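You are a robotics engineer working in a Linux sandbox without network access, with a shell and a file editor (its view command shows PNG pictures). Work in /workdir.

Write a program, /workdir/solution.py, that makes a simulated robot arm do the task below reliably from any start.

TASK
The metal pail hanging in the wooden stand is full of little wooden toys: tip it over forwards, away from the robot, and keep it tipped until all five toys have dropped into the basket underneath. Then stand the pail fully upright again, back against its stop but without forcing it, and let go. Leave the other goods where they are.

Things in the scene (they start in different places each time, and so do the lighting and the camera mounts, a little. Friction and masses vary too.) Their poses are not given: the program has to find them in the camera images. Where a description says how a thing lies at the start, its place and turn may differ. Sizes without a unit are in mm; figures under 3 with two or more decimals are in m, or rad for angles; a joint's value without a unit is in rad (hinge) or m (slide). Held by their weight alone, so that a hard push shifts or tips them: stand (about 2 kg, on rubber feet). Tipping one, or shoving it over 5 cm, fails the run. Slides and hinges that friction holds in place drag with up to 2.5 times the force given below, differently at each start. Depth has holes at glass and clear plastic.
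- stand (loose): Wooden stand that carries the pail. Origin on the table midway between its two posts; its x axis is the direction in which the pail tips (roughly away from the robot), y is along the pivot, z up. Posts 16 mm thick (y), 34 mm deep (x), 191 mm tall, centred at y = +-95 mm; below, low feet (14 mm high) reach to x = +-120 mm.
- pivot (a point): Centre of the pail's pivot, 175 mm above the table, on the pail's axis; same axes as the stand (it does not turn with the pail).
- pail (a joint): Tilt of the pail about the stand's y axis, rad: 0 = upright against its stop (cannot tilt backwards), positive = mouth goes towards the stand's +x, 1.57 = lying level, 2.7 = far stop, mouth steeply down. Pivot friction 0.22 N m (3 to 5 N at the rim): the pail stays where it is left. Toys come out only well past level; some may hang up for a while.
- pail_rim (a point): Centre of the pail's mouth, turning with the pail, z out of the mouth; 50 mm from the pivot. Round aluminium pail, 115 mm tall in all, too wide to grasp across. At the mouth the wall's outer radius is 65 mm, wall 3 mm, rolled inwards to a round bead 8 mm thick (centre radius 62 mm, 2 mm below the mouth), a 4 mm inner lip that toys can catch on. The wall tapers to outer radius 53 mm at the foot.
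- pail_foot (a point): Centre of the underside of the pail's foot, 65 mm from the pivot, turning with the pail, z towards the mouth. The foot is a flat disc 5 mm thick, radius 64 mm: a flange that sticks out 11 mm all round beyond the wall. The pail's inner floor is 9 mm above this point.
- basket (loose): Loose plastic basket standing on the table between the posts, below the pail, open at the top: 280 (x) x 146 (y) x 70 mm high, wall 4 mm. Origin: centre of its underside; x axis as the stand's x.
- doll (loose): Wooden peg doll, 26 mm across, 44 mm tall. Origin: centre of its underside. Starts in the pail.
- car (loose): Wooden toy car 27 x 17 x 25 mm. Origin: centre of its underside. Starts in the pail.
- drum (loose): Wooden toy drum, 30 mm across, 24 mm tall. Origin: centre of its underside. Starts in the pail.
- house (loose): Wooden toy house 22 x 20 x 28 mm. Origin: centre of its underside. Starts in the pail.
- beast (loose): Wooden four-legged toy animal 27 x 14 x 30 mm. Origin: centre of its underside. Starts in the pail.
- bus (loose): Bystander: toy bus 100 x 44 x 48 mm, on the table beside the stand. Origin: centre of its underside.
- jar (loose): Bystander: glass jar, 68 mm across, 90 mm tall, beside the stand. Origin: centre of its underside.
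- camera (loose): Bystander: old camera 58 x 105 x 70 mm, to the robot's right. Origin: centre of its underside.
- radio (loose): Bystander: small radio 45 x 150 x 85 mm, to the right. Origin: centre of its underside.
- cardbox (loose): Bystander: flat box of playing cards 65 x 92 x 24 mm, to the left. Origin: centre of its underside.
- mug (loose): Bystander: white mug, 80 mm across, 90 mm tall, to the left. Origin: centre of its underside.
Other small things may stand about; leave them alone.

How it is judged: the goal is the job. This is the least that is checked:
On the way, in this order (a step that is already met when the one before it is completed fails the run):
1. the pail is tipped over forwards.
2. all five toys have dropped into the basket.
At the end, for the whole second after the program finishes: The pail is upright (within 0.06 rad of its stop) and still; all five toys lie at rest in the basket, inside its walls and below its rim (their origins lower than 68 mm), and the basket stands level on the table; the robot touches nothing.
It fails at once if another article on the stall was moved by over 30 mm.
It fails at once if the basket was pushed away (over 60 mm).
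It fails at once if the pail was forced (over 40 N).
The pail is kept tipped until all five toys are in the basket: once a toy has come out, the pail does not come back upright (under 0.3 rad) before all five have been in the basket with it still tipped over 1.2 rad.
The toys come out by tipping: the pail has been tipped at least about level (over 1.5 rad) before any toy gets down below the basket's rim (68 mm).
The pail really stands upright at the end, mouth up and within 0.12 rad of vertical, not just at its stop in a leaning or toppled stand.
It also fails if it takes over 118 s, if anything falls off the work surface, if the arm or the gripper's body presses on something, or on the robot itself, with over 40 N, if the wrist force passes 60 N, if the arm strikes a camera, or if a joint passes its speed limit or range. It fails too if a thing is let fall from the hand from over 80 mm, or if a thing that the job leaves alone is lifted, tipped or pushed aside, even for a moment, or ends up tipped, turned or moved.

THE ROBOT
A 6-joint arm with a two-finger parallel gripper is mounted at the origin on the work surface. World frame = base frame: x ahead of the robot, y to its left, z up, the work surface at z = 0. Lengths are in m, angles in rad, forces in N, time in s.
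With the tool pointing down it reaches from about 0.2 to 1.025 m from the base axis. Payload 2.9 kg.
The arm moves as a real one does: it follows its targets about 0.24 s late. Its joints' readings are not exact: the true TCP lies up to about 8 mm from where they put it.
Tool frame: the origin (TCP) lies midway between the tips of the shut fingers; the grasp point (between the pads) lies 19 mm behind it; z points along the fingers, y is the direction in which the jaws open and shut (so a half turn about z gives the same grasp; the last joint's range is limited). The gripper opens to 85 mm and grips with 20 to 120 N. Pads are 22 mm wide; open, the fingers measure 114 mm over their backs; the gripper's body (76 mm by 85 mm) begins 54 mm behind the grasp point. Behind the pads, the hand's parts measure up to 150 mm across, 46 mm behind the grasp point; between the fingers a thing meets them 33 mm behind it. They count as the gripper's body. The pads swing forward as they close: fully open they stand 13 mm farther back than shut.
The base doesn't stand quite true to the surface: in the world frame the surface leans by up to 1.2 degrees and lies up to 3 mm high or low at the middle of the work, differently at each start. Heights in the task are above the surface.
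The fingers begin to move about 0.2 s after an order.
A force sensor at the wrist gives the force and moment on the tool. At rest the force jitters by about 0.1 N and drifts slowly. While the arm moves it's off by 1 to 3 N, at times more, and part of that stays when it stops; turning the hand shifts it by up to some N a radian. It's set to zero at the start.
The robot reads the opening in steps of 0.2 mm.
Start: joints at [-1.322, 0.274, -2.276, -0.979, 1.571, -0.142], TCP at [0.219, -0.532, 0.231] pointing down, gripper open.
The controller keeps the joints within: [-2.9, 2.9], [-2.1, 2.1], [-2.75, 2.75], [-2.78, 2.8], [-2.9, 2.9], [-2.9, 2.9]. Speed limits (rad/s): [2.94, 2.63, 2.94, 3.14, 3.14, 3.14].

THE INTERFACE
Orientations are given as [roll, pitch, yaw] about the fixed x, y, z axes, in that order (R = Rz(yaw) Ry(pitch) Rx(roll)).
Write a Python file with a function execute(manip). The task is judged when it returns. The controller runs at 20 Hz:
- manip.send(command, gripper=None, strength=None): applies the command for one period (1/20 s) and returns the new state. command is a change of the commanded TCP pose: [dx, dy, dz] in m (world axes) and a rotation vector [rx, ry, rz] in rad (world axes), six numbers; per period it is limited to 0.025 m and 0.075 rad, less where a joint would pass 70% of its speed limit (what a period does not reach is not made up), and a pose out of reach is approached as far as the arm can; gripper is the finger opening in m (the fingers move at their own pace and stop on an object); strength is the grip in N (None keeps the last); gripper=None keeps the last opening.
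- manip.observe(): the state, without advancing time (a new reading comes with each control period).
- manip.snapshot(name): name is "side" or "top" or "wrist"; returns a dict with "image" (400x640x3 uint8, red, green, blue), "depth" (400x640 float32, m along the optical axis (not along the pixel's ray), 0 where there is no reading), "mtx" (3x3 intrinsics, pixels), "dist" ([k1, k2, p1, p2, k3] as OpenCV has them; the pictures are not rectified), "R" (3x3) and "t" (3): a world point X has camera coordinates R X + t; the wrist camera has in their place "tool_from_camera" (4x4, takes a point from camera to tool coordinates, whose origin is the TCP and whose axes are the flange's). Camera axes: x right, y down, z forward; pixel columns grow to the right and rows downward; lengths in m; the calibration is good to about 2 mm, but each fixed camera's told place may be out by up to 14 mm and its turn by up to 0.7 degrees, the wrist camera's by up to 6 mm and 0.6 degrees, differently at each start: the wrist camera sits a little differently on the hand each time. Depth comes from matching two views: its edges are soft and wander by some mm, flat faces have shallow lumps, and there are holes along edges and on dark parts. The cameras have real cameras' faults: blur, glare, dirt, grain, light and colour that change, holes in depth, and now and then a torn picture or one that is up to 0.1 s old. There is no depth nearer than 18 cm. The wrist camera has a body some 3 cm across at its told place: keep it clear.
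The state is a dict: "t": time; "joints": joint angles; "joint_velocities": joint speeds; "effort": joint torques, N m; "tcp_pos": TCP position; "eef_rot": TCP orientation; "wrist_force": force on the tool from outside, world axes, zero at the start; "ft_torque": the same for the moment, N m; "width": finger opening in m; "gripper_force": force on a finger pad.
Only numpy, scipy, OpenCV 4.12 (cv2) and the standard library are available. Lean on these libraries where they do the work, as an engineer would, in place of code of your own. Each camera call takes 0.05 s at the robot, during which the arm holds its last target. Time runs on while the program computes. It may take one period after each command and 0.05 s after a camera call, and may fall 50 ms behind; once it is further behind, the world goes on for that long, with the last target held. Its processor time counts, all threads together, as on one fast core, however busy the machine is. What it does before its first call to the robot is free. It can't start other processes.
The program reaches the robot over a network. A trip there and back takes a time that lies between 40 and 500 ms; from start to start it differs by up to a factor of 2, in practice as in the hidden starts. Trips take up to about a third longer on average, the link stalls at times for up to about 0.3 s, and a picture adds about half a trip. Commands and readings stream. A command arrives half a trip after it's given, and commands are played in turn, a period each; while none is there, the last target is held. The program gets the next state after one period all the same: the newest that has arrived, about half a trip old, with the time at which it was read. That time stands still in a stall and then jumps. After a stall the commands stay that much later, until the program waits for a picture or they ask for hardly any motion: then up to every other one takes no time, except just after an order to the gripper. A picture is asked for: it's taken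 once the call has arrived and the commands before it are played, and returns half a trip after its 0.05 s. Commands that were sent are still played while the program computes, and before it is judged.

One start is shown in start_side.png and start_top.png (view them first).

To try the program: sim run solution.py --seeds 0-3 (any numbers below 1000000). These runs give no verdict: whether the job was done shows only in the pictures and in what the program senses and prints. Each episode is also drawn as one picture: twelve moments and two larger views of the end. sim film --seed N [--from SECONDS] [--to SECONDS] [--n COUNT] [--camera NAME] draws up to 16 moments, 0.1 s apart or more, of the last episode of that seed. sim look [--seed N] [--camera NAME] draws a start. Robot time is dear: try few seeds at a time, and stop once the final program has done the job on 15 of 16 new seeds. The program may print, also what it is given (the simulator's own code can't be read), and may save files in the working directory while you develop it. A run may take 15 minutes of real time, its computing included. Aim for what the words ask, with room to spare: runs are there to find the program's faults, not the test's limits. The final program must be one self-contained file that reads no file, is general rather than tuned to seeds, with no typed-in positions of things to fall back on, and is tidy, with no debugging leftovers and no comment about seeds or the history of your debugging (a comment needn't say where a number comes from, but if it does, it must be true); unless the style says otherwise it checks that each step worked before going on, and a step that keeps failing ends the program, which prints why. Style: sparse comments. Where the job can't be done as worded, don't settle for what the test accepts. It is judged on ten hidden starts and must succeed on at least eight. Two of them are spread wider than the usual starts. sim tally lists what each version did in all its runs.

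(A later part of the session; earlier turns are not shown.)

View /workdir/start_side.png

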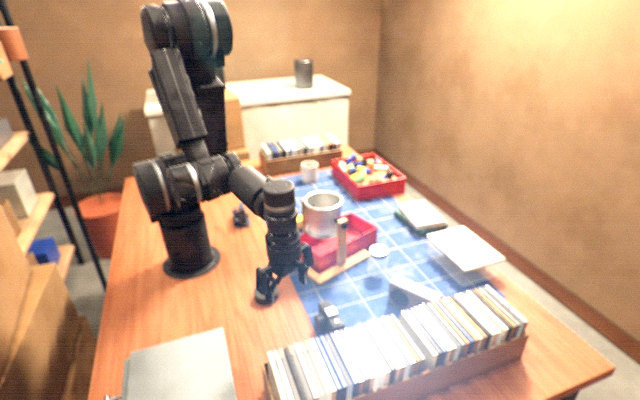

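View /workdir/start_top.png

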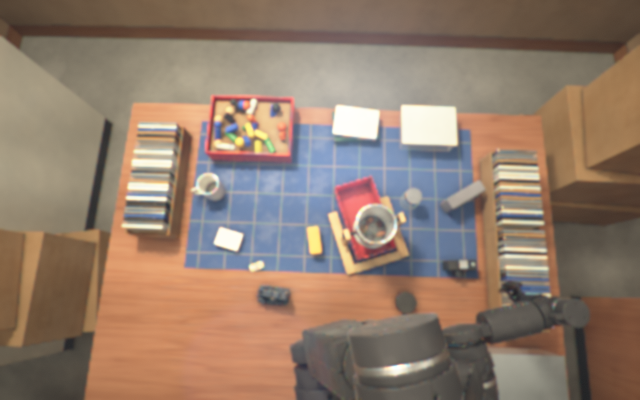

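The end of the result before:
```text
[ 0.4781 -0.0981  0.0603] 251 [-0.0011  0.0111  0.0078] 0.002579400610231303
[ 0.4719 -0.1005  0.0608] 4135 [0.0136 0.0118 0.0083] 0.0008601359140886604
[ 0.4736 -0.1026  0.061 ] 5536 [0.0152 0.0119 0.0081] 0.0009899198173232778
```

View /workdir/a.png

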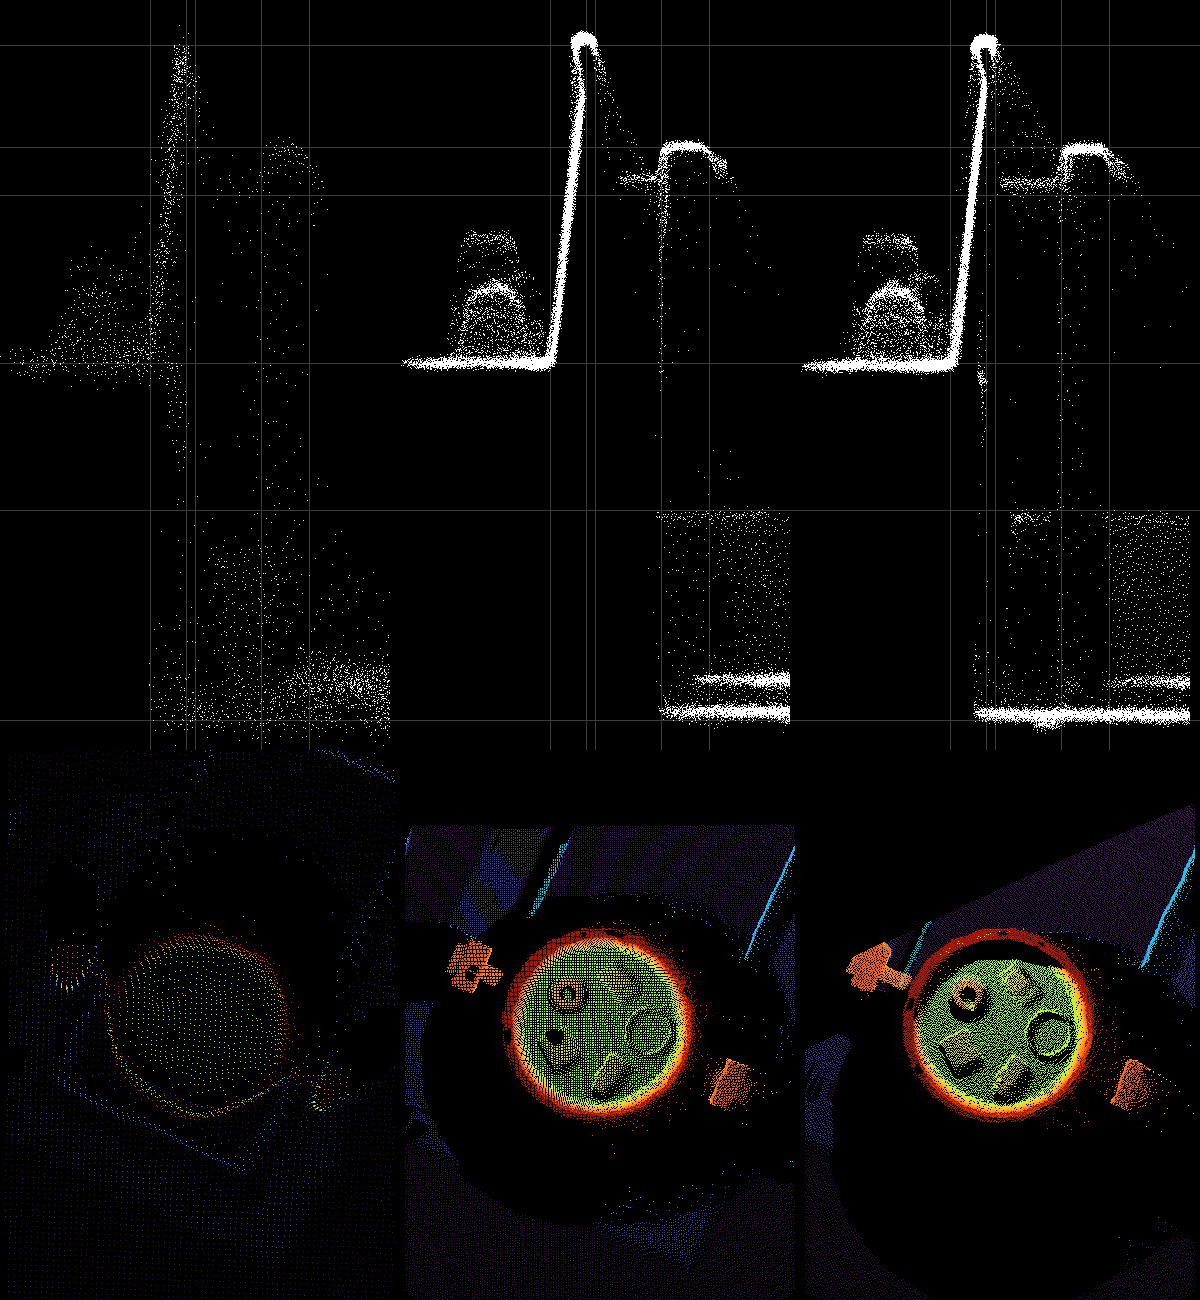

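```bash
cd /workdir; cat > solution.py <<'E'
"""Empty a pivoting pail into its basket and stand it up again.

Pivot friction holds the pail at any tilt, so it is pushed round in strokes with the
shut fingers; its tilt and contents are measured in wrist-camera depth between strokes.
Stand frame: origin at the pivot, x the tipping direction, y along the pivot.
"""
import cv2
import numpy as np
from scipy.optimize import least_squares
from scipy.spatial.transform import Rotation

DT = 0.05
PIVOT_HEIGHT = 0.175
BEAD_S, BEAD_R, BEAD_HALF = 0.048, 0.062, 0.004  # s: along the pail's axis from the pivot
FLOOR_S, FOOT_S = -0.056, -0.065
TAPER = 0.012 / 0.110
TIP_HALF = 0.011
DOWN = Rotation.from_euler("x", np.pi)
FORCE_LIMIT = 25.0


class Failure(Exception):
    pass


def wall_radius(s):
    return 0.065 - (0.050 - s) * TAPER


def ramp(duration, blend=0.35):
    """Progress from 0 to 1, one value a period, with eased ends."""
    n = max(int(np.ceil((duration + blend) / DT)), 2)
    t = (np.arange(n) + 0.5) * DT
    speed = np.sin(np.minimum(np.minimum(t, t[::-1]) / blend, 1) * np.pi / 2) ** 2
    return np.cumsum(speed) / speed.sum()


class Arm:
    def __init__(self, manip):
        self.manip = manip
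        self.state = manip.observe()
        self.pos, self.rot = self.measured()

    def measured(self):
        return np.array(self.state["tcp_pos"]), Rotation.from_euler("xyz", self.state["eef_rot"])

    def force(self):
        return np.array(self.state["wrist_force"])

    def step(self, pos, rot):
        command = np.r_[pos - self.pos, (rot * self.rot.inv()).as_rotvec()]
        self.state = self.manip.send(command, gripper=0.0, strength=60)
        self.pos, self.rot = pos, rot

    def wait(self, duration):
        for _ in range(round(duration / DT)):
            self.step(self.pos, self.rot)

    def move(self, pos, rot, speed=0.2, turn=1.1):
        p0, r0 = self.pos, self.rot
        shift, twist = pos - p0, (rot * r0.inv()).as_rotvec()
        for k in ramp(max(np.linalg.norm(shift) / speed, np.linalg.norm(twist) / turn, 0.3)):
            self.step(p0 + k * shift, Rotation.from_rotvec(k * twist) * r0)

    def settle(self):
        """Wait until the arm rests at its target; False if it rests somewhere else."""
        for _ in range(50):
            self.wait(DT)
            pos, rot = self.measured()
            there = np.linalg.norm(pos - self.pos) < 0.002 and (rot * self.rot.inv()).magnitude() < 0.01
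            if there and np.abs(self.state["joint_velocities"]).max() < 0.015:
                return True
        return False

    def arrive(self, pos, rot, **pace):
        for _ in range(3):
            self.move(pos, rot, **pace)
            if self.settle():
                return
            self.pos, self.rot = self.measured()
        raise Failure(f"the arm does not reach {np.round(pos, 3)}")


def camera_points(shot):
    """Camera-frame point for each pixel, and where it is valid."""
    depth = shot["depth"]
    v, u = np.indices(depth.shape, dtype=np.float32)
    rays = cv2.undistortPoints(np.stack([u, v], -1).reshape(-1, 1, 2),
                               np.asarray(shot["mtx"], float), np.asarray(shot["dist"], float))
    points = np.c_[rays[:, 0], np.ones(depth.size)] * depth.reshape(-1, 1)
    return points, depth.ravel() > 0


class View:
    """A wrist-camera depth picture as world points."""

    def __init__(self, arm, mount_error=np.zeros(6)):
        shot = arm.manip.snapshot("wrist")
        arm.state = arm.manip.observe()
        tcp, self.tool = arm.measured()
        mount = np.asarray(shot["tool_from_camera"])
        turn = self.tool * Rotation.from_rotvec(mount_error[3:]) * Rotation.from_matrix(mount[:3, :3])
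        self.eye = tcp + self.tool.apply(mount[:3, 3] + mount_error[:3])
        points, self.valid = camera_points(shot)
        self.pixels = points @ turn.as_matrix().T + self.eye
        self.shape = shot["depth"].shape
        self.points = self.pixels[self.valid]

    def near(self, centre, radius, count):
        points = self.points[np.linalg.norm(self.points - centre, axis=1) < radius]
        return points[np.random.default_rng(0).permutation(len(points))[:count]]


def pail_distance(points, eye):
    """Signed distance to the pail's surfaces that face the eye; all in the pail's frame."""
    r, s = np.hypot(points[:, 0], points[:, 1]), points[:, 2]
    sight = eye - points
    outside = (sight[:, :2] * points[:, :2]).sum(1) > TAPER * r * sight[:, 2]
    wall = r - wall_radius(s) + np.where(outside, 0, 0.003)
    base = s - (FLOOR_S if eye[2] > FLOOR_S else FOOT_S)
    bead = np.hypot(r - BEAD_R, s - BEAD_S) - BEAD_HALF
    parts = np.stack([np.where((s > FLOOR_S) & (s < BEAD_S), wall, 1), np.where(r < 0.062, base, 1), bead])
    return np.take_along_axis(parts, np.abs(parts).argmin(0)[None], 0)[0]


def post_distance(points):
    d = np.abs(np.c_[points[:, 0], np.abs(points[:, 1]) - 0.095, points[:, 2] + 0.08]) - [0.017, 0.008, 0.096]
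    return np.linalg.norm(np.maximum(d, 0), axis=1) + np.minimum(d.max(1), 0)


def robust_fit(residual, x):
    for scale in (0.004, 0.0012):
        x = least_squares(residual, x, loss="arctan", f_scale=scale, x_scale="jac", max_nfev=20).x
    return x


def find_rim(manip):
    """Rough centre of the mouth: the best ring at rim height in the top camera's depth."""
    cell, corner, size = 0.005, np.array([0.25, -0.45]), (120, 180)
    ring = (np.abs(np.hypot(*(np.indices((31, 31)) - 15)) * cell - 0.060) < 0.008).astype(np.float32)
    for _ in range(4):
        shot = manip.snapshot("top")
        points, valid = camera_points(shot)
        points = (points[valid] - shot["t"]) @ shot["R"]
        high = points[(points[:, 2] > 0.17) & (points[:, 2] < 0.26)]
        grid = np.histogram2d(*((high[:, :2] - corner) / cell).T, bins=size, range=[(0, n) for n in size])[0]
        score = cv2.filter2D((grid > 0).astype(np.float32), -1, ring / ring.sum(), borderType=cv2.BORDER_CONSTANT)
        if score.max() > 0.2:
            return corner + (np.array(np.unravel_index(score.argmax(), size)) + 0.5) * cell
    raise Failure("the top camera does not show the pail")


def fit_upright(view, guess):
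    """Pivot and table normal from a view of the upright pail, or None."""
    rel = view.points[::7] - guess
    table = rel[(np.abs(rel[:, 2] + PIVOT_HEIGHT) < 0.025) & (np.hypot(rel[:, 0], rel[:, 1]) < 0.3)]
    if len(table) < 500:
        return None
    plane = robust_fit(lambda p: table[:, :2] @ p[:2] + p[2] - table[:, 2], [0, 0, np.median(table[:, 2])])
    normal = np.r_[-plane[:2], 1] / np.linalg.norm(np.r_[plane[:2], 1])
    lean = Rotation.from_rotvec(np.cross([0, 0, 1], normal)).as_matrix()
    centre = guess + [0, 0, plane[2] + PIVOT_HEIGHT]
    rim = view.near(centre + [0, 0, BEAD_S], 0.1, 10000)
    rim = rim[rim[:, 2] > centre[2] + 0.04, :2]
    if len(rim) < 200:
        return None
    centre[:2] = least_squares(lambda c: np.hypot(*(rim - c).T) - BEAD_R, centre[:2], loss="soft_l1", f_scale=0.003).x
    points = view.near(centre, 0.088, 2500)

    def residual(c):
        return pail_distance((points - c) @ lean, (view.eye - c) @ lean)

    centre = robust_fit(residual, centre)
    print('upright',centre,normal,plane,np.mean(np.abs(residual(centre)) < 0.002)) #DBG
    return (centre, normal) if np.mean(np.abs(residual(centre)) < 0.002) > 0.5 else None


def post_heading(view, pivot):
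    """Direction of the stand's x axis from the two post tops, or None."""
    rel = view.points - pivot
    r = np.hypot(rel[:, 0], rel[:, 1])
    tops = rel[(np.abs(rel[:, 2] - 0.016) < 0.005) & (r > 0.083) & (r < 0.108), :2]
    left, right = tops[tops[:, 1] > 0], tops[tops[:, 1] < 0]
    if min(len(left), len(right)) < 60:
        return None
    across = np.median(left, 0) - np.median(right, 0)
    print('posts',len(left),len(right),np.linalg.norm(across),np.arctan2(-across[0], across[1]),np.median(left, 0),np.median(right, 0)) #DBG
    return np.arctan2(-across[0], across[1]) if abs(np.linalg.norm(across) - 0.19) < 0.012 else None


def common_part(values, tools):
    """Split readings into a part fixed in the world and a sideways error that turns with the hand."""
    rows = np.vstack([np.c_[np.eye(3), tool.as_matrix()[:, :2]] for tool in tools])
    x = np.linalg.lstsq(rows, np.concatenate(values), rcond=None)[0]
    return x[:3], np.r_[x[3:], 0]


# Strokes give the hand's (x, z, pitch) in the stand frame for a tilt. Pitch leans the hand away
# from the robot. Each stroke lets the finger slip the way in which friction helps the turn.

def pail_point(tilt, s, forward):
    return s * np.array([np.sin(tilt), np.cos(tilt)]) + forward * np.array([np.cos(tilt), -np.sin(tilt)])


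def hand_at(point, pitch, back, forward):
    return np.r_[point + pail_point(pitch, back, forward), pitch]


def tip_on_far_rim(tilt):
    pitch = np.interp(tilt, [0.3, 1.4], [0.0, 0.62])
    return hand_at(pail_point(tilt, BEAD_S, BEAD_R), pitch, BEAD_HALF, np.interp(tilt, [0, 0.7], [-0.002, 0.002]))


def tip_on_wall(tilt):
    s = np.interp(tilt, [1.1, 2.7], [0.018, 0.056])
    pitch = np.interp(tilt, [1.3, 2.1, 2.7], [0.17, 0.45, 1.02])
    return hand_at(pail_point(tilt, s, -wall_radius(s)), pitch, 0, -TIP_HALF)


def finger_in_mouth(tilt):
    pitch = np.interp(tilt, [0.7, 1.9, 2.4], [0.17, 0.85, 1.0])
    depth = np.interp(tilt, [0.6, 1.2, 1.9, 2.7], [0.022, 0.015, 0.015, 0.026])
    return hand_at(pail_point(tilt, BEAD_S, -BEAD_R), pitch, -depth, TIP_HALF + BEAD_HALF)


def tip_on_near_rim(tilt):
    pitch = np.interp(tilt, [0.2, 0.7], [0.6, 0.95])
    return hand_at(pail_point(tilt, BEAD_S, -BEAD_R), pitch, BEAD_HALF, np.interp(tilt, [0, 0.7], [-0.001, 0.002]))


def backed_off(hand, back, forward=0.0):
    return hand_at(hand[:2], hand[2], back, forward)


class Job:
    def __init__(self, manip):
        self.arm = Arm(manip)
        self.pivot = self.axes = None
        self.mount_error = np.zeros(6)
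        self.tilt = 0.0

    def pose(self, hand):
        x, z, pitch = hand
        return self.pivot + self.axes.apply([x, 0, z]), self.axes * Rotation.from_euler("y", pitch) * DOWN

    def travel(self, *hands, speed=0.2):
        for hand in hands:
            self.arm.move(*self.pose(hand), speed=speed)

    def arrive(self, hand):
        self.arm.arrive(*self.pose(hand))

    def locate(self):
        """Look from three turns of the last joint, which also shows how the camera sits on the hand."""
        arm = self.arm
        rim = find_rim(arm.manip)
        above, bearing = np.r_[rim, 0.38], np.arctan2(rim[1], rim[0])
        arm.move(np.r_[arm.pos[:2], 0.38], arm.rot, speed=0.3)
        views, fits, heading = [], [], None
        for turn in (-np.pi / 2, 0, np.pi / 2):
            arm.arrive(above, Rotation.from_euler("z", bearing + turn) * DOWN, speed=0.35, turn=1.3)
            for _ in range(4):
                view = View(arm)
                fit = fit_upright(view, np.r_[rim, PIVOT_HEIGHT])
                if fit and turn == 0:
                    heading = post_heading(view, fit[0])
                if fit and (turn != 0 or heading is not None):
                    break
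            else:
                raise Failure("the wrist camera does not show the upright pail between its posts")
            views.append(view)
            fits.append(fit)
        tools = [view.tool for view in views]
        normal, skew = common_part([fit[1] for fit in fits], tools)
        twist = np.cross([0, 0, 1], skew)
        centres = [view.eye + Rotation.from_rotvec(view.tool.apply(twist)).apply(fit[0] - view.eye)
                   for view, fit in zip(views, fits)]
        self.pivot, offset = common_part(centres, tools)
        self.mount_error = np.r_[-offset, twist]
        self.axes = Rotation.from_rotvec(np.cross([0, 0, 1], normal)) * Rotation.from_euler("z", heading)
        print('located',self.pivot,normal,heading,self.mount_error,[c-t.apply(offset)-self.pivot for c,t in zip(centres,tools)]) #DBG

    def look(self, hand):
        """Measure the tilt from a hand pose; returns the pixels that show things in the pail."""
        self.arrive(hand)
        for _ in range(4):
            view = View(self.arm, self.mount_error)
            axes = self.axes.as_matrix()
            points = (view.near(self.pivot, 0.115, 2500) - self.pivot) @ axes
            eye = (view.eye - self.pivot) @ axes
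            if len(points) < 1000:
                continue

            def residual(x):
                turn = Rotation.from_euler("y", x[3]).as_matrix()
                pail = pail_distance((points - x[:3]) @ turn, (eye - x[:3]) @ turn)
                post = post_distance(points - x[:3])
                return np.where(np.abs(pail) < np.abs(post), pail, post)

            tilts = np.arange(0, 2.75, 0.1)
            start = tilts[np.argmin([np.minimum(np.abs(residual(np.r_[0, 0, 0, t])), 0.008).sum() for t in tilts])]
            x = robust_fit(residual, np.r_[0, 0, 0, start])
            print('look',round(self.arm.state['t'],1),start,x,np.mean(np.abs(residual(x)) < 0.002)) #DBG
            if np.mean(np.abs(residual(x)) < 0.002) < 0.4:
                continue
            self.tilt = x[3]
            inside = ((view.pixels - self.pivot) @ axes - x[:3]) @ Rotation.from_euler("y", x[3]).as_matrix()
            r, s = np.hypot(inside[:, 0], inside[:, 1]), inside[:, 2]
            things = view.valid & (s > FLOOR_S + 0.006) & (s < 0.07) & (r < wall_radius(s) - 0.012)
            n = int(cv2.erode(things.reshape(view.shape).astype(np.uint8), np.ones((5, 5), np.uint8)).sum())
            print('things',things.sum(),n) #DBG
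            return n
        raise Failure("the wrist camera does not show the pail")

    def push(self, stroke, start, end, rate):
        arm = self.arm
        free = arm.force()
        print('push',stroke.__name__,round(arm.state['t'],1),start,end) #DBG
        for k in ramp(abs(end - start) / rate):
            arm.step(*self.pose(stroke(start + k * (end - start))))
            if np.linalg.norm(arm.force() - free) > FORCE_LIMIT:
                raise Failure("the pail resists")
        arm.wait(0.5)

    def run(self):
        self.locate()
        first = tip_on_far_rim(-0.15)
        self.travel(backed_off(first, 0.04))
        self.arrive(first)
        self.push(tip_on_far_rim, -0.15, 1.35, 0.4)
        self.travel(backed_off(tip_on_far_rim(1.35), 0.11))
        self.look((0.06, 0.17, 0.3))
        first = tip_on_wall(self.tilt - 0.25)
        self.travel(backed_off(first, 0.03))
        self.arrive(first)
        self.push(tip_on_wall, self.tilt - 0.25, 2.5, 0.6)
        self.arm.wait(1.0)
        self.travel(backed_off(tip_on_wall(2.5), 0.02))
        self.look((0.115, -0.033, 1.0))
        start = self.tilt + 0.15
        self.arrive(finger_in_mouth(start))
        self.push(finger_in_mouth, start, 1.7, 0.45)
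        self.look(backed_off(finger_in_mouth(1.7), 0.05, 0.02))
        start = self.tilt + 0.15
        self.arrive(finger_in_mouth(start))
        self.push(finger_in_mouth, start, 0.6, 0.45)
        self.travel(backed_off(finger_in_mouth(0.6), 0.04, 0.015))
        self.look((0.06, 0.17, 0.3))
        start = self.tilt + 0.15
        self.travel(backed_off(tip_on_near_rim(start), 0.03))
        self.arrive(tip_on_near_rim(start))
        self.push(tip_on_near_rim, start, 0.12, 0.3)
        self.push(tip_on_near_rim, 0.12, -0.03, 0.03)
        self.travel(backed_off(tip_on_near_rim(0), 0.05))
        self.look((0.03, 0.19, 0.15))


def execute(manip):
    try:
        Job(manip).run()
    except Failure as why:
        print(f"Stopped: {why}")
E
cat > mkdev.sh <<'E'
cat ${1:-solution.py} > dev.py
cat >> dev.py <<'F'

_ex=execute
np.set_printoptions(precision=4,suppress=True,linewidth=200)
class _W:
    def __init__(s,m): s.m=m; s.log=[]; s.snaps=[]; st=m.observe(); s.P=np.array(st['tcp_pos'])
    def observe(s): return s.m.observe()
    def send(s,c,**k):
        st=s.m.send(c,**k); s.P=s.P+c[:3]; s.log.append((s.P,c,st)); return st
    def snapshot(s,n):
        d=s.m.snapshot(n); e=dict(d); e['name']=n; e['state']=s.m.observe(); s.snaps.append(e); return d
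def execute(m):
    import pickle,os
    w=_W(m)
    try: _ex(w)
    finally:
        f='data/r_%d.pkl'%len(os.listdir('data')); print(f)
        pickle.dump((w.log,w.snaps),open(f,'wb'))
F
E
cat > reach.py <<'E'
import numpy as np, solution as S
from scipy.spatial.transform import Rotation as Ro
def dist(pos,rot):
    z=rot.apply([0,0,1]); P3=pos-0.2269*z
    r=np.sqrt(P3[0]**2+P3[1]**2-0.0815**2); q1=np.arctan2(P3[1],P3[0])-np.arctan2(0.0815,r)
    b=Ro.from_euler('z',-q1).apply(-z); ps=np.arctan2(b[0],b[2])
    return np.hypot(r-0.2407*np.cos(ps),P3[2]+0.2407*np.sin(ps)-0.3215)
if __name__=='__main__':
  H={'F1':[S.tip_on_far_rim(t) for t in np.linspace(-.15,1.4,9)],'F2':[S.tip_on_wall(t) for t in np.linspace(1.1,2.7,9)],'R1':[S.finger_in_mouth(t) for t in np.linspace(.6,2.85,9)],'R2':[S.tip_on_near_rim(t) for t in np.linspace(0,.8,9)],'look':[(.115,-.033,1.)],'above':[(0,.205,0)]}
  for x,y,yaw in [(.39,0,0),(.39,0,.55),(.39,0,-.55),(.42,0,0),(.58,0,0),(.6,-.17,-.3),(.62,-.17,-.3),(.62,.1,.5)]:
    j=S.Job.__new__(S.Job); j.pivot=np.array([x,y,.175]); j.axes=Ro.from_euler('z',yaw)
    print(x,y,yaw,{k:(round(float(min(d:=[dist(*j.pose(h)) for h in v])),3),round(float(max(d)),3)) for k,v in H.items()})
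E
python3 reach.py; sh mkdev.sh; sim run dev.py --seeds 0
```

```text
0.39 0 0 {'F1': (0.24, 0.402), 'F2': (0.242, 0.554), 'R1': (0.239, 0.531), 'R2': (0.338, 0.496), 'look': (0.579, 0.579), 'above': (0.318, 0.318)}
0.39 0 0.55 {'F1': (0.234, 0.372), 'F2': (0.233, 0.52), 'R1': (0.229, 0.498), 'R2': (0.31, 0.465), 'look': (0.544, 0.544), 'above': (0.318, 0.318)}
0.39 0 -0.55 {'F1': (0.234, 0.382), 'F2': (0.24, 0.53), 'R1': (0.235, 0.508), 'R2': (0.329, 0.479), 'look': (0.553, 0.553), 'above': (0.318, 0.318)}
0.42 0 0 {'F1': (0.265, 0.431), 'F2': (0.264, 0.583), 'R1': (0.261, 0.56), 'R2': (0.361, 0.523), 'look': (0.608, 0.608), 'above': (0.333, 0.333)}
0.58 0 0 {'F1': (0.411, 0.587), 'F2': (0.397, 0.739), 'R1': (0.4, 0.717), 'R2': (0.498, 0.668), 'look': (0.766, 0.766), 'above': (0.439, 0.439)}
0.6 -0.17 -0.3 {'F1': (0.453, 0.63), 'F2': (0.437, 0.782), 'R1': (0.44, 0.76), 'R2': (0.538, 0.709), 'look': (0.809, 0.809), 'above': (0.473, 0.473)}
0.62 -0.17 -0.3 {'F1': (0.471, 0.649), 'F2': (0.455, 0.801), 'R1': (0.458, 0.779), 'R2': (0.556, 0.727), 'look': (0.828, 0.828), 'above': (0.489, 0.489)}
0.62 0.1 0.5 {'F1': (0.454, 0.621), 'F2': (0.438, 0.77), 'R1': (0.441, 0.749), 'R2': (0.531, 0.698), 'look': (0.797, 0.797), 'above': (0.477, 0.477)}
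seed 0: ran (61.43 s, 0.7 s of it while the program computed)
  peaks (forces smoothed over 0.04 s; joint_speed as a share of its limit): {'wrist_N': 11.69, 'joint_speed': 0.4}
  printed:
    upright [ 0.4761 -0.0973  0.1833] [-0.0202 -0.002   0.9998] [ 0.0202  0.002  -0.1672] 0.8348
    upright [ 0.4715 -0.1     0.1833] [-0.0135 -0.0113  0.9998] [ 0.0135  0.0113 -0.1669] 0.8256
    posts 689 489 0.1899759611648372 -0.43640179405414925 [0.0418 0.0857] [-0.0385 -0.0864]
    upright [ 0.474  -0.1049  0.1833] [-0.0041 -0.0044  1.    ] [ 0.0041  0.0044 -0.1672] 0.8344
    located [ 0.4751 -0.1011  0.1831] [-0.0122 -0.0032  0.9999] -0.43640179405414925 [ 0.0037 -0.0025 -0.     -0.0082  0.0004  0.    ] [array([-0.0001,  0.    ,  0.    ]), array([0.0001, 0.0001, 0.    ]), array([-0.    , -0.0001, -0.0001])]
    push tip_on_far_rim 13.9 -0.15 1.35
    look 21.7 1.3 [ 0.0002  0.0001 -0.001   1.2774] 0.84
    things 1151 644
    push tip_on_wall 24.1 1.0274354697880115 2.5
    look 31.2 2.5 [-0.0001  0.0001 -0.0037  2.4164] 0.9552
    things 0 0
    push finger_in_mouth 32.8 2.566381332514089 1.7
    look 37.6 1.7000000000000002 [ 0.0004  0.     -0.0026  1.6706] 0.9512
    things 0 0
    push finger_in_mouth 39.3 1.8206257884269403 0.6
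    look 45.7 0.6000000000000001 [ 0.0003  0.0002 -0.001   0.5889] 0.9716
    things 0 0
    push tip_on_near_rim 48.1 0.7389222131932907 0.12
    push tip_on_near_rim 51.1 0.12 -0.03
    look 59.9 0.0 [ 0.0005  0.     -0.0001 -0.0023] 0.9168
    things 24 0
    data/r_1.pkl
seed 0 drawn, picture: /workdir/pics/film_2_0.png
1 run
```

View /workdir/pics/film_2_0.png

```bash
cd /workdir; cat > v.py <<'E'
import pickle,sys,numpy as np,cv2
np.set_printoptions(precision=4,suppress=True,linewidth=160)
log,snaps=pickle.load(open(sys.argv[1],'rb'))
rows=[]
for s in snaps[4:]:
    d=s['depth']
    c=cv2.applyColorMap(np.clip((d-.18)/.3*255,0,255).astype('u1'),cv2.COLORMAP_TURBO); c[d==0]=0
    rows.append(np.hstack([s['image'][...,::-1],c]))
cv2.imwrite('a.png',np.vstack(rows[:5]))
t=np.array([l[2]['t'] for l in log]); F=np.array([l[2]['wrist_force'] for l in log])
W=1600; im=np.full((600,W,3),255,'u1'); X=lambda t_:(t_-12)/(t[-1]-12)*W
for f in range(-15,30,5): cv2.line(im,(0,400-f*12),(W,400-f*12),(200,200,200)); cv2.putText(im,str(f),(0,400-f*12),0,.4,(0,0,0))
for k in range(12,int(t[-1]),2): cv2.line(im,(int(X(k)),0),(int(X(k)),600),(220,220,220)); cv2.putText(im,str(k),(int(X(k)),595),0,.4,(0,0,0))
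for i,c in enumerate([(0,0,255),(0,160,0),(255,0,0)]): cv2.polylines(im,[np.c_[X(t),400-F[:,i]*12].astype('i4')],False,c)
cv2.imwrite('b.png',im)
if len(sys.argv)>2:
  for P,c,st in log[::2]:
    if float(sys.argv[2])<st['t']<float(sys.argv[3]): print(round(st['t'],2),P,st['tcp_pos'],st['wrist_force'].round(1))
E
python3 v.py data/r_1.pkl 50 57.5
```

View /workdir/a.png

View /workdir/b.png

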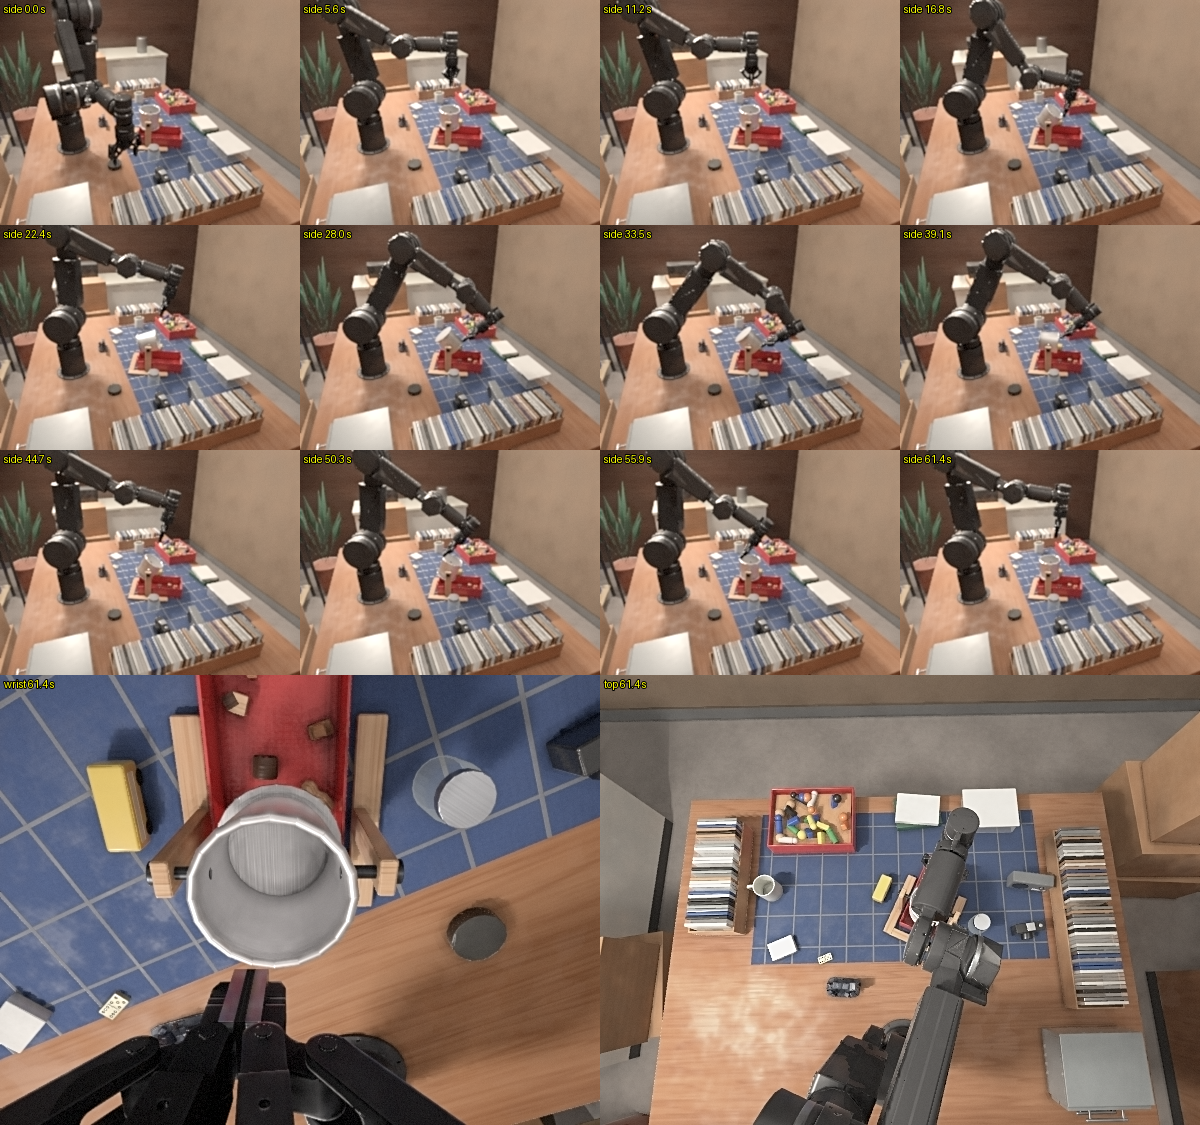

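```text
50.05 [ 0.4316 -0.0814  0.2468] [ 0.442  -0.0862  0.2538] [-0.9 -4.1  8. ]
50.15 [ 0.4299 -0.0806  0.2454] [ 0.4401 -0.0852  0.2528] [-1.6 -4.1  8.1]
50.25 [ 0.4283 -0.0798  0.244 ] [ 0.4382 -0.0842  0.2516] [-1.3 -4.4  8.1]
50.35 [ 0.4268 -0.0791  0.2425] [ 0.4364 -0.0833  0.2505] [-1.4 -4.3  7.5]
50.45 [ 0.4258 -0.0786  0.2416] [ 0.4346 -0.0823  0.2492] [-1.5 -4.3  6.5]
50.55 [ 0.4255 -0.0785  0.2413] [ 0.4328 -0.0814  0.2479] [-2.2 -5.1  6.1]
50.65 [ 0.4255 -0.0785  0.2412] [ 0.4305 -0.0802  0.2465] [ 0.5 -3.1  3.5]
50.73 [ 0.4255 -0.0785  0.2412] [ 0.4291 -0.0796  0.2454] [ 0.8 -2.3  5.2]
50.73 [ 0.4255 -0.0785  0.2412] [ 0.4291 -0.0796  0.2454] [ 0.8 -2.3  5.2]
50.95 [ 0.4255 -0.0785  0.2412] [ 0.4268 -0.0786  0.2427] [-2.2 -0.3  8.5]
51.05 [ 0.4255 -0.0785  0.2412] [ 0.4262 -0.0783  0.242 ] [-2.2 -0.2  8.9]
51.15 [ 0.4255 -0.0785  0.2412] [ 0.426  -0.0782  0.2418] [-1.7 -0.8  7.9]
51.25 [ 0.4255 -0.0785  0.2412] [ 0.426  -0.0782  0.2418] [-1.8 -0.6  8.4]
51.35 [ 0.4254 -0.0784  0.2411] [ 0.4259 -0.0782  0.2417] [-2.1 -0.5  8.5]
51.45 [ 0.4252 -0.0783  0.241 ] [ 0.4259 -0.0782  0.2417] [-2.2 -0.4  8.6]
51.55 [ 0.4251 -0.0783  0.2408] [ 0.4259 -0.0782  0.2417] [-2.2 -0.4  8.6]
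51.65 [ 0.4249 -0.0782  0.2406] [ 0.4259 -0.0782  0.2417] [-2.2 -0.4  8.8]
51.74 [ 0.4247 -0.0781  0.2405] [ 0.4259 -0.0782  0.2417] [-2.2 -0.4  8.8]
51.85 [ 0.4246 -0.078   0.2403] [ 0.4258 -0.0781  0.2416] [-2.4 -0.6  8.8]
51.95 [ 0.4244 -0.078   0.2401] [ 0.4257 -0.0781  0.2415] [-2.4 -0.5  8.7]
52.05 [ 0.4243 -0.0779  0.24  ] [ 0.4256 -0.078   0.2413] [-2.6 -0.4  8.7]
52.15 [ 0.4241 -0.0778  0.2398] [ 0.4254 -0.0779  0.2411] [-2.4 -0.4  8.9]
52.25 [ 0.424  -0.0777  0.2396] [ 0.4252 -0.0779  0.241 ] [-2.5 -0.4  8.8]
52.35 [ 0.4238 -0.0777  0.2395] [ 0.4251 -0.0778  0.2408] [-2.6 -0.4  8.6]
52.45 [ 0.4237 -0.0776  0.2393] [ 0.425  -0.0777  0.2407] [-1.8 -0.8  8.3]
52.55 [ 0.4235 -0.0775  0.2391] [ 0.4248 -0.0777  0.2405] [-1.7 -0.7  8.2]
52.65 [ 0.4234 -0.0775  0.239 ] [ 0.4246 -0.0776  0.2403] [-1.6 -0.2  8.3]
52.75 [ 0.4232 -0.0774  0.2388] [ 0.4245 -0.0775  0.2402] [-1.8 -0.1  7.9]
52.85 [ 0.4231 -0.0773  0.2386] [ 0.4243 -0.0775  0.24  ] [-1.5 -0.   8.3]
52.95 [ 0.4229 -0.0772  0.2385] [ 0.4242 -0.0774  0.2398] [-1.7 -0.1  8.4]
53.05 [ 0.4228 -0.0772  0.2383] [ 0.424  -0.0773  0.2397] [-1.7  0.1  8.6]
53.15 [ 0.4226 -0.0771  0.2381] [ 0.4239 -0.0773  0.2395] [-1.8  0.4  8.4]
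53.25 [ 0.4225 -0.077   0.238 ] [ 0.4237 -0.0772  0.2393] [-1.2 -0.2  8. ]
53.35 [ 0.4223 -0.077   0.2378] [ 0.4236 -0.0772  0.2392] [-1.2  0.5  7.9]
53.45 [ 0.4222 -0.0769  0.2376] [ 0.4234 -0.0771  0.239 ] [-1.4  0.3  8.5]
53.55 [ 0.422  -0.0768  0.2374] [ 0.4233 -0.077   0.2388] [-1.  -0.   7.6]
53.65 [ 0.4219 -0.0768  0.2373] [ 0.4231 -0.077   0.2387] [-1.   0.4  8. ]
53.75 [ 0.4217 -0.0767  0.2371] [ 0.423  -0.0769  0.2385] [-1.4  0.4  8. ]
53.85 [ 0.4216 -0.0766  0.2369] [ 0.4228 -0.0768  0.2383] [-1.1  0.6  8. ]
53.95 [ 0.4214 -0.0765  0.2367] [ 0.4227 -0.0768  0.2381] [-1.   0.8  8.1]
54.05 [ 0.4213 -0.0765  0.2366] [ 0.4225 -0.0767  0.238 ] [-1.3  0.9  8.4]
54.15 [ 0.4212 -0.0764  0.2364] [ 0.4223 -0.0766  0.2378] [-1.2  1.   8.4]
54.25 [ 0.421  -0.0763  0.2362] [ 0.4222 -0.0766  0.2376] [-1.3  1.3  8.6]
54.35 [ 0.4209 -0.0763  0.236 ] [ 0.4221 -0.0765  0.2374] [-1.   0.6  7.9]
54.45 [ 0.4207 -0.0762  0.2359] [ 0.4219 -0.0765  0.2373] [-0.9  0.8  7.9]
54.55 [ 0.4206 -0.0761  0.2357] [ 0.4218 -0.0764  0.2371] [-1.   0.7  7.9]
54.65 [ 0.4204 -0.0761  0.2355] [ 0.4216 -0.0764  0.2369] [-1.1  0.9  8. ]
54.75 [ 0.4203 -0.076   0.2353] [ 0.4215 -0.0763  0.2367] [-1.2  1.3  8.2]
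54.85 [ 0.4202 -0.0759  0.2352] [ 0.4213 -0.0762  0.2366] [-1.2  1.1  8.1]
54.95 [ 0.42   -0.0759  0.235 ] [ 0.4212 -0.0762  0.2364] [-1.1  1.2  7.9]
55.05 [ 0.4199 -0.0758  0.2348] [ 0.4211 -0.0761  0.2362] [-1.6  1.3  7.8]
55.15 [ 0.4197 -0.0757  0.2346] [ 0.4209 -0.0761  0.236 ] [-0.9  0.7  7.5]
55.25 [ 0.4196 -0.0757  0.2344] [ 0.4208 -0.076   0.2359] [-0.9  1.2  7.8]
55.35 [ 0.4195 -0.0756  0.2343] [ 0.4206 -0.0759  0.2357] [-0.8  0.8  7.5]
55.45 [ 0.4193 -0.0755  0.2341] [ 0.4205 -0.0759  0.2355] [-0.8  1.1  7.8]
55.55 [ 0.4192 -0.0755  0.2339] [ 0.4204 -0.0758  0.2353] [-0.6  1.2  7.7]
55.65 [ 0.4191 -0.0754  0.2337] [ 0.4202 -0.0758  0.2351] [-0.8  1.2  7.6]
55.75 [ 0.419  -0.0754  0.2335] [ 0.4201 -0.0757  0.235 ] [-0.8  1.6  7.7]
55.85 [ 0.4188 -0.0753  0.2333] [ 0.4199 -0.0756  0.2348] [-1.1  1.7  8.1]
55.95 [ 0.4187 -0.0752  0.2331] [ 0.4198 -0.0756  0.2346] [-0.5  0.7  7.3]
56.04 [ 0.4186 -0.0752  0.2329] [ 0.4197 -0.0756  0.2344] [-0.6  1.   7.7]
56.15 [ 0.4185 -0.0751  0.2327] [ 0.4195 -0.0755  0.2342] [-0.9  0.7  7.5]
56.25 [ 0.4184 -0.0751  0.2326] [ 0.4194 -0.0754  0.234 ] [-0.9  1.   7.5]
56.35 [ 0.4183 -0.075   0.2325] [ 0.4193 -0.0754  0.2338] [-0.8  1.5  7.6]
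56.45 [ 0.4183 -0.075   0.2325] [ 0.4191 -0.0753  0.2337] [-1.2  1.3  7.8]
56.55 [ 0.4183 -0.075   0.2325] [ 0.419  -0.0753  0.2335] [-0.8  1.4  7.9]
56.65 [ 0.4183 -0.075   0.2325] [ 0.4189 -0.0753  0.2333] [-0.7  1.1  8.9]
56.75 [ 0.4183 -0.075   0.2325] [ 0.4189 -0.0752  0.2332] [-1.   1.  11.3]
56.85 [ 0.4183 -0.075   0.2325] [ 0.419  -0.0753  0.2332] [-1.   0.7 11.7]
56.95 [ 0.4183 -0.075   0.2325] [ 0.419  -0.0753  0.2332] [-1.2  0.9 12.6]
57.05 [ 0.4188 -0.0753  0.2334] [ 0.419  -0.0753  0.2332] [-1.2  0.9 12.8]
57.14 [ 0.4223 -0.077   0.239 ] [ 0.419  -0.0753  0.2332] [-1.2  1.  13.1]
57.25 [ 0.4293 -0.0803  0.2506] [ 0.419  -0.0752  0.2331] [-1.2  1.  13. ]
57.35 [ 0.4375 -0.0843  0.2642] [ 0.419  -0.0753  0.2332] [-1.3  0.9 13.1]
57.45 [ 0.4429 -0.0869  0.273 ] [ 0.419  -0.0753  0.2332] [-1.3  1.1 13.2]
```

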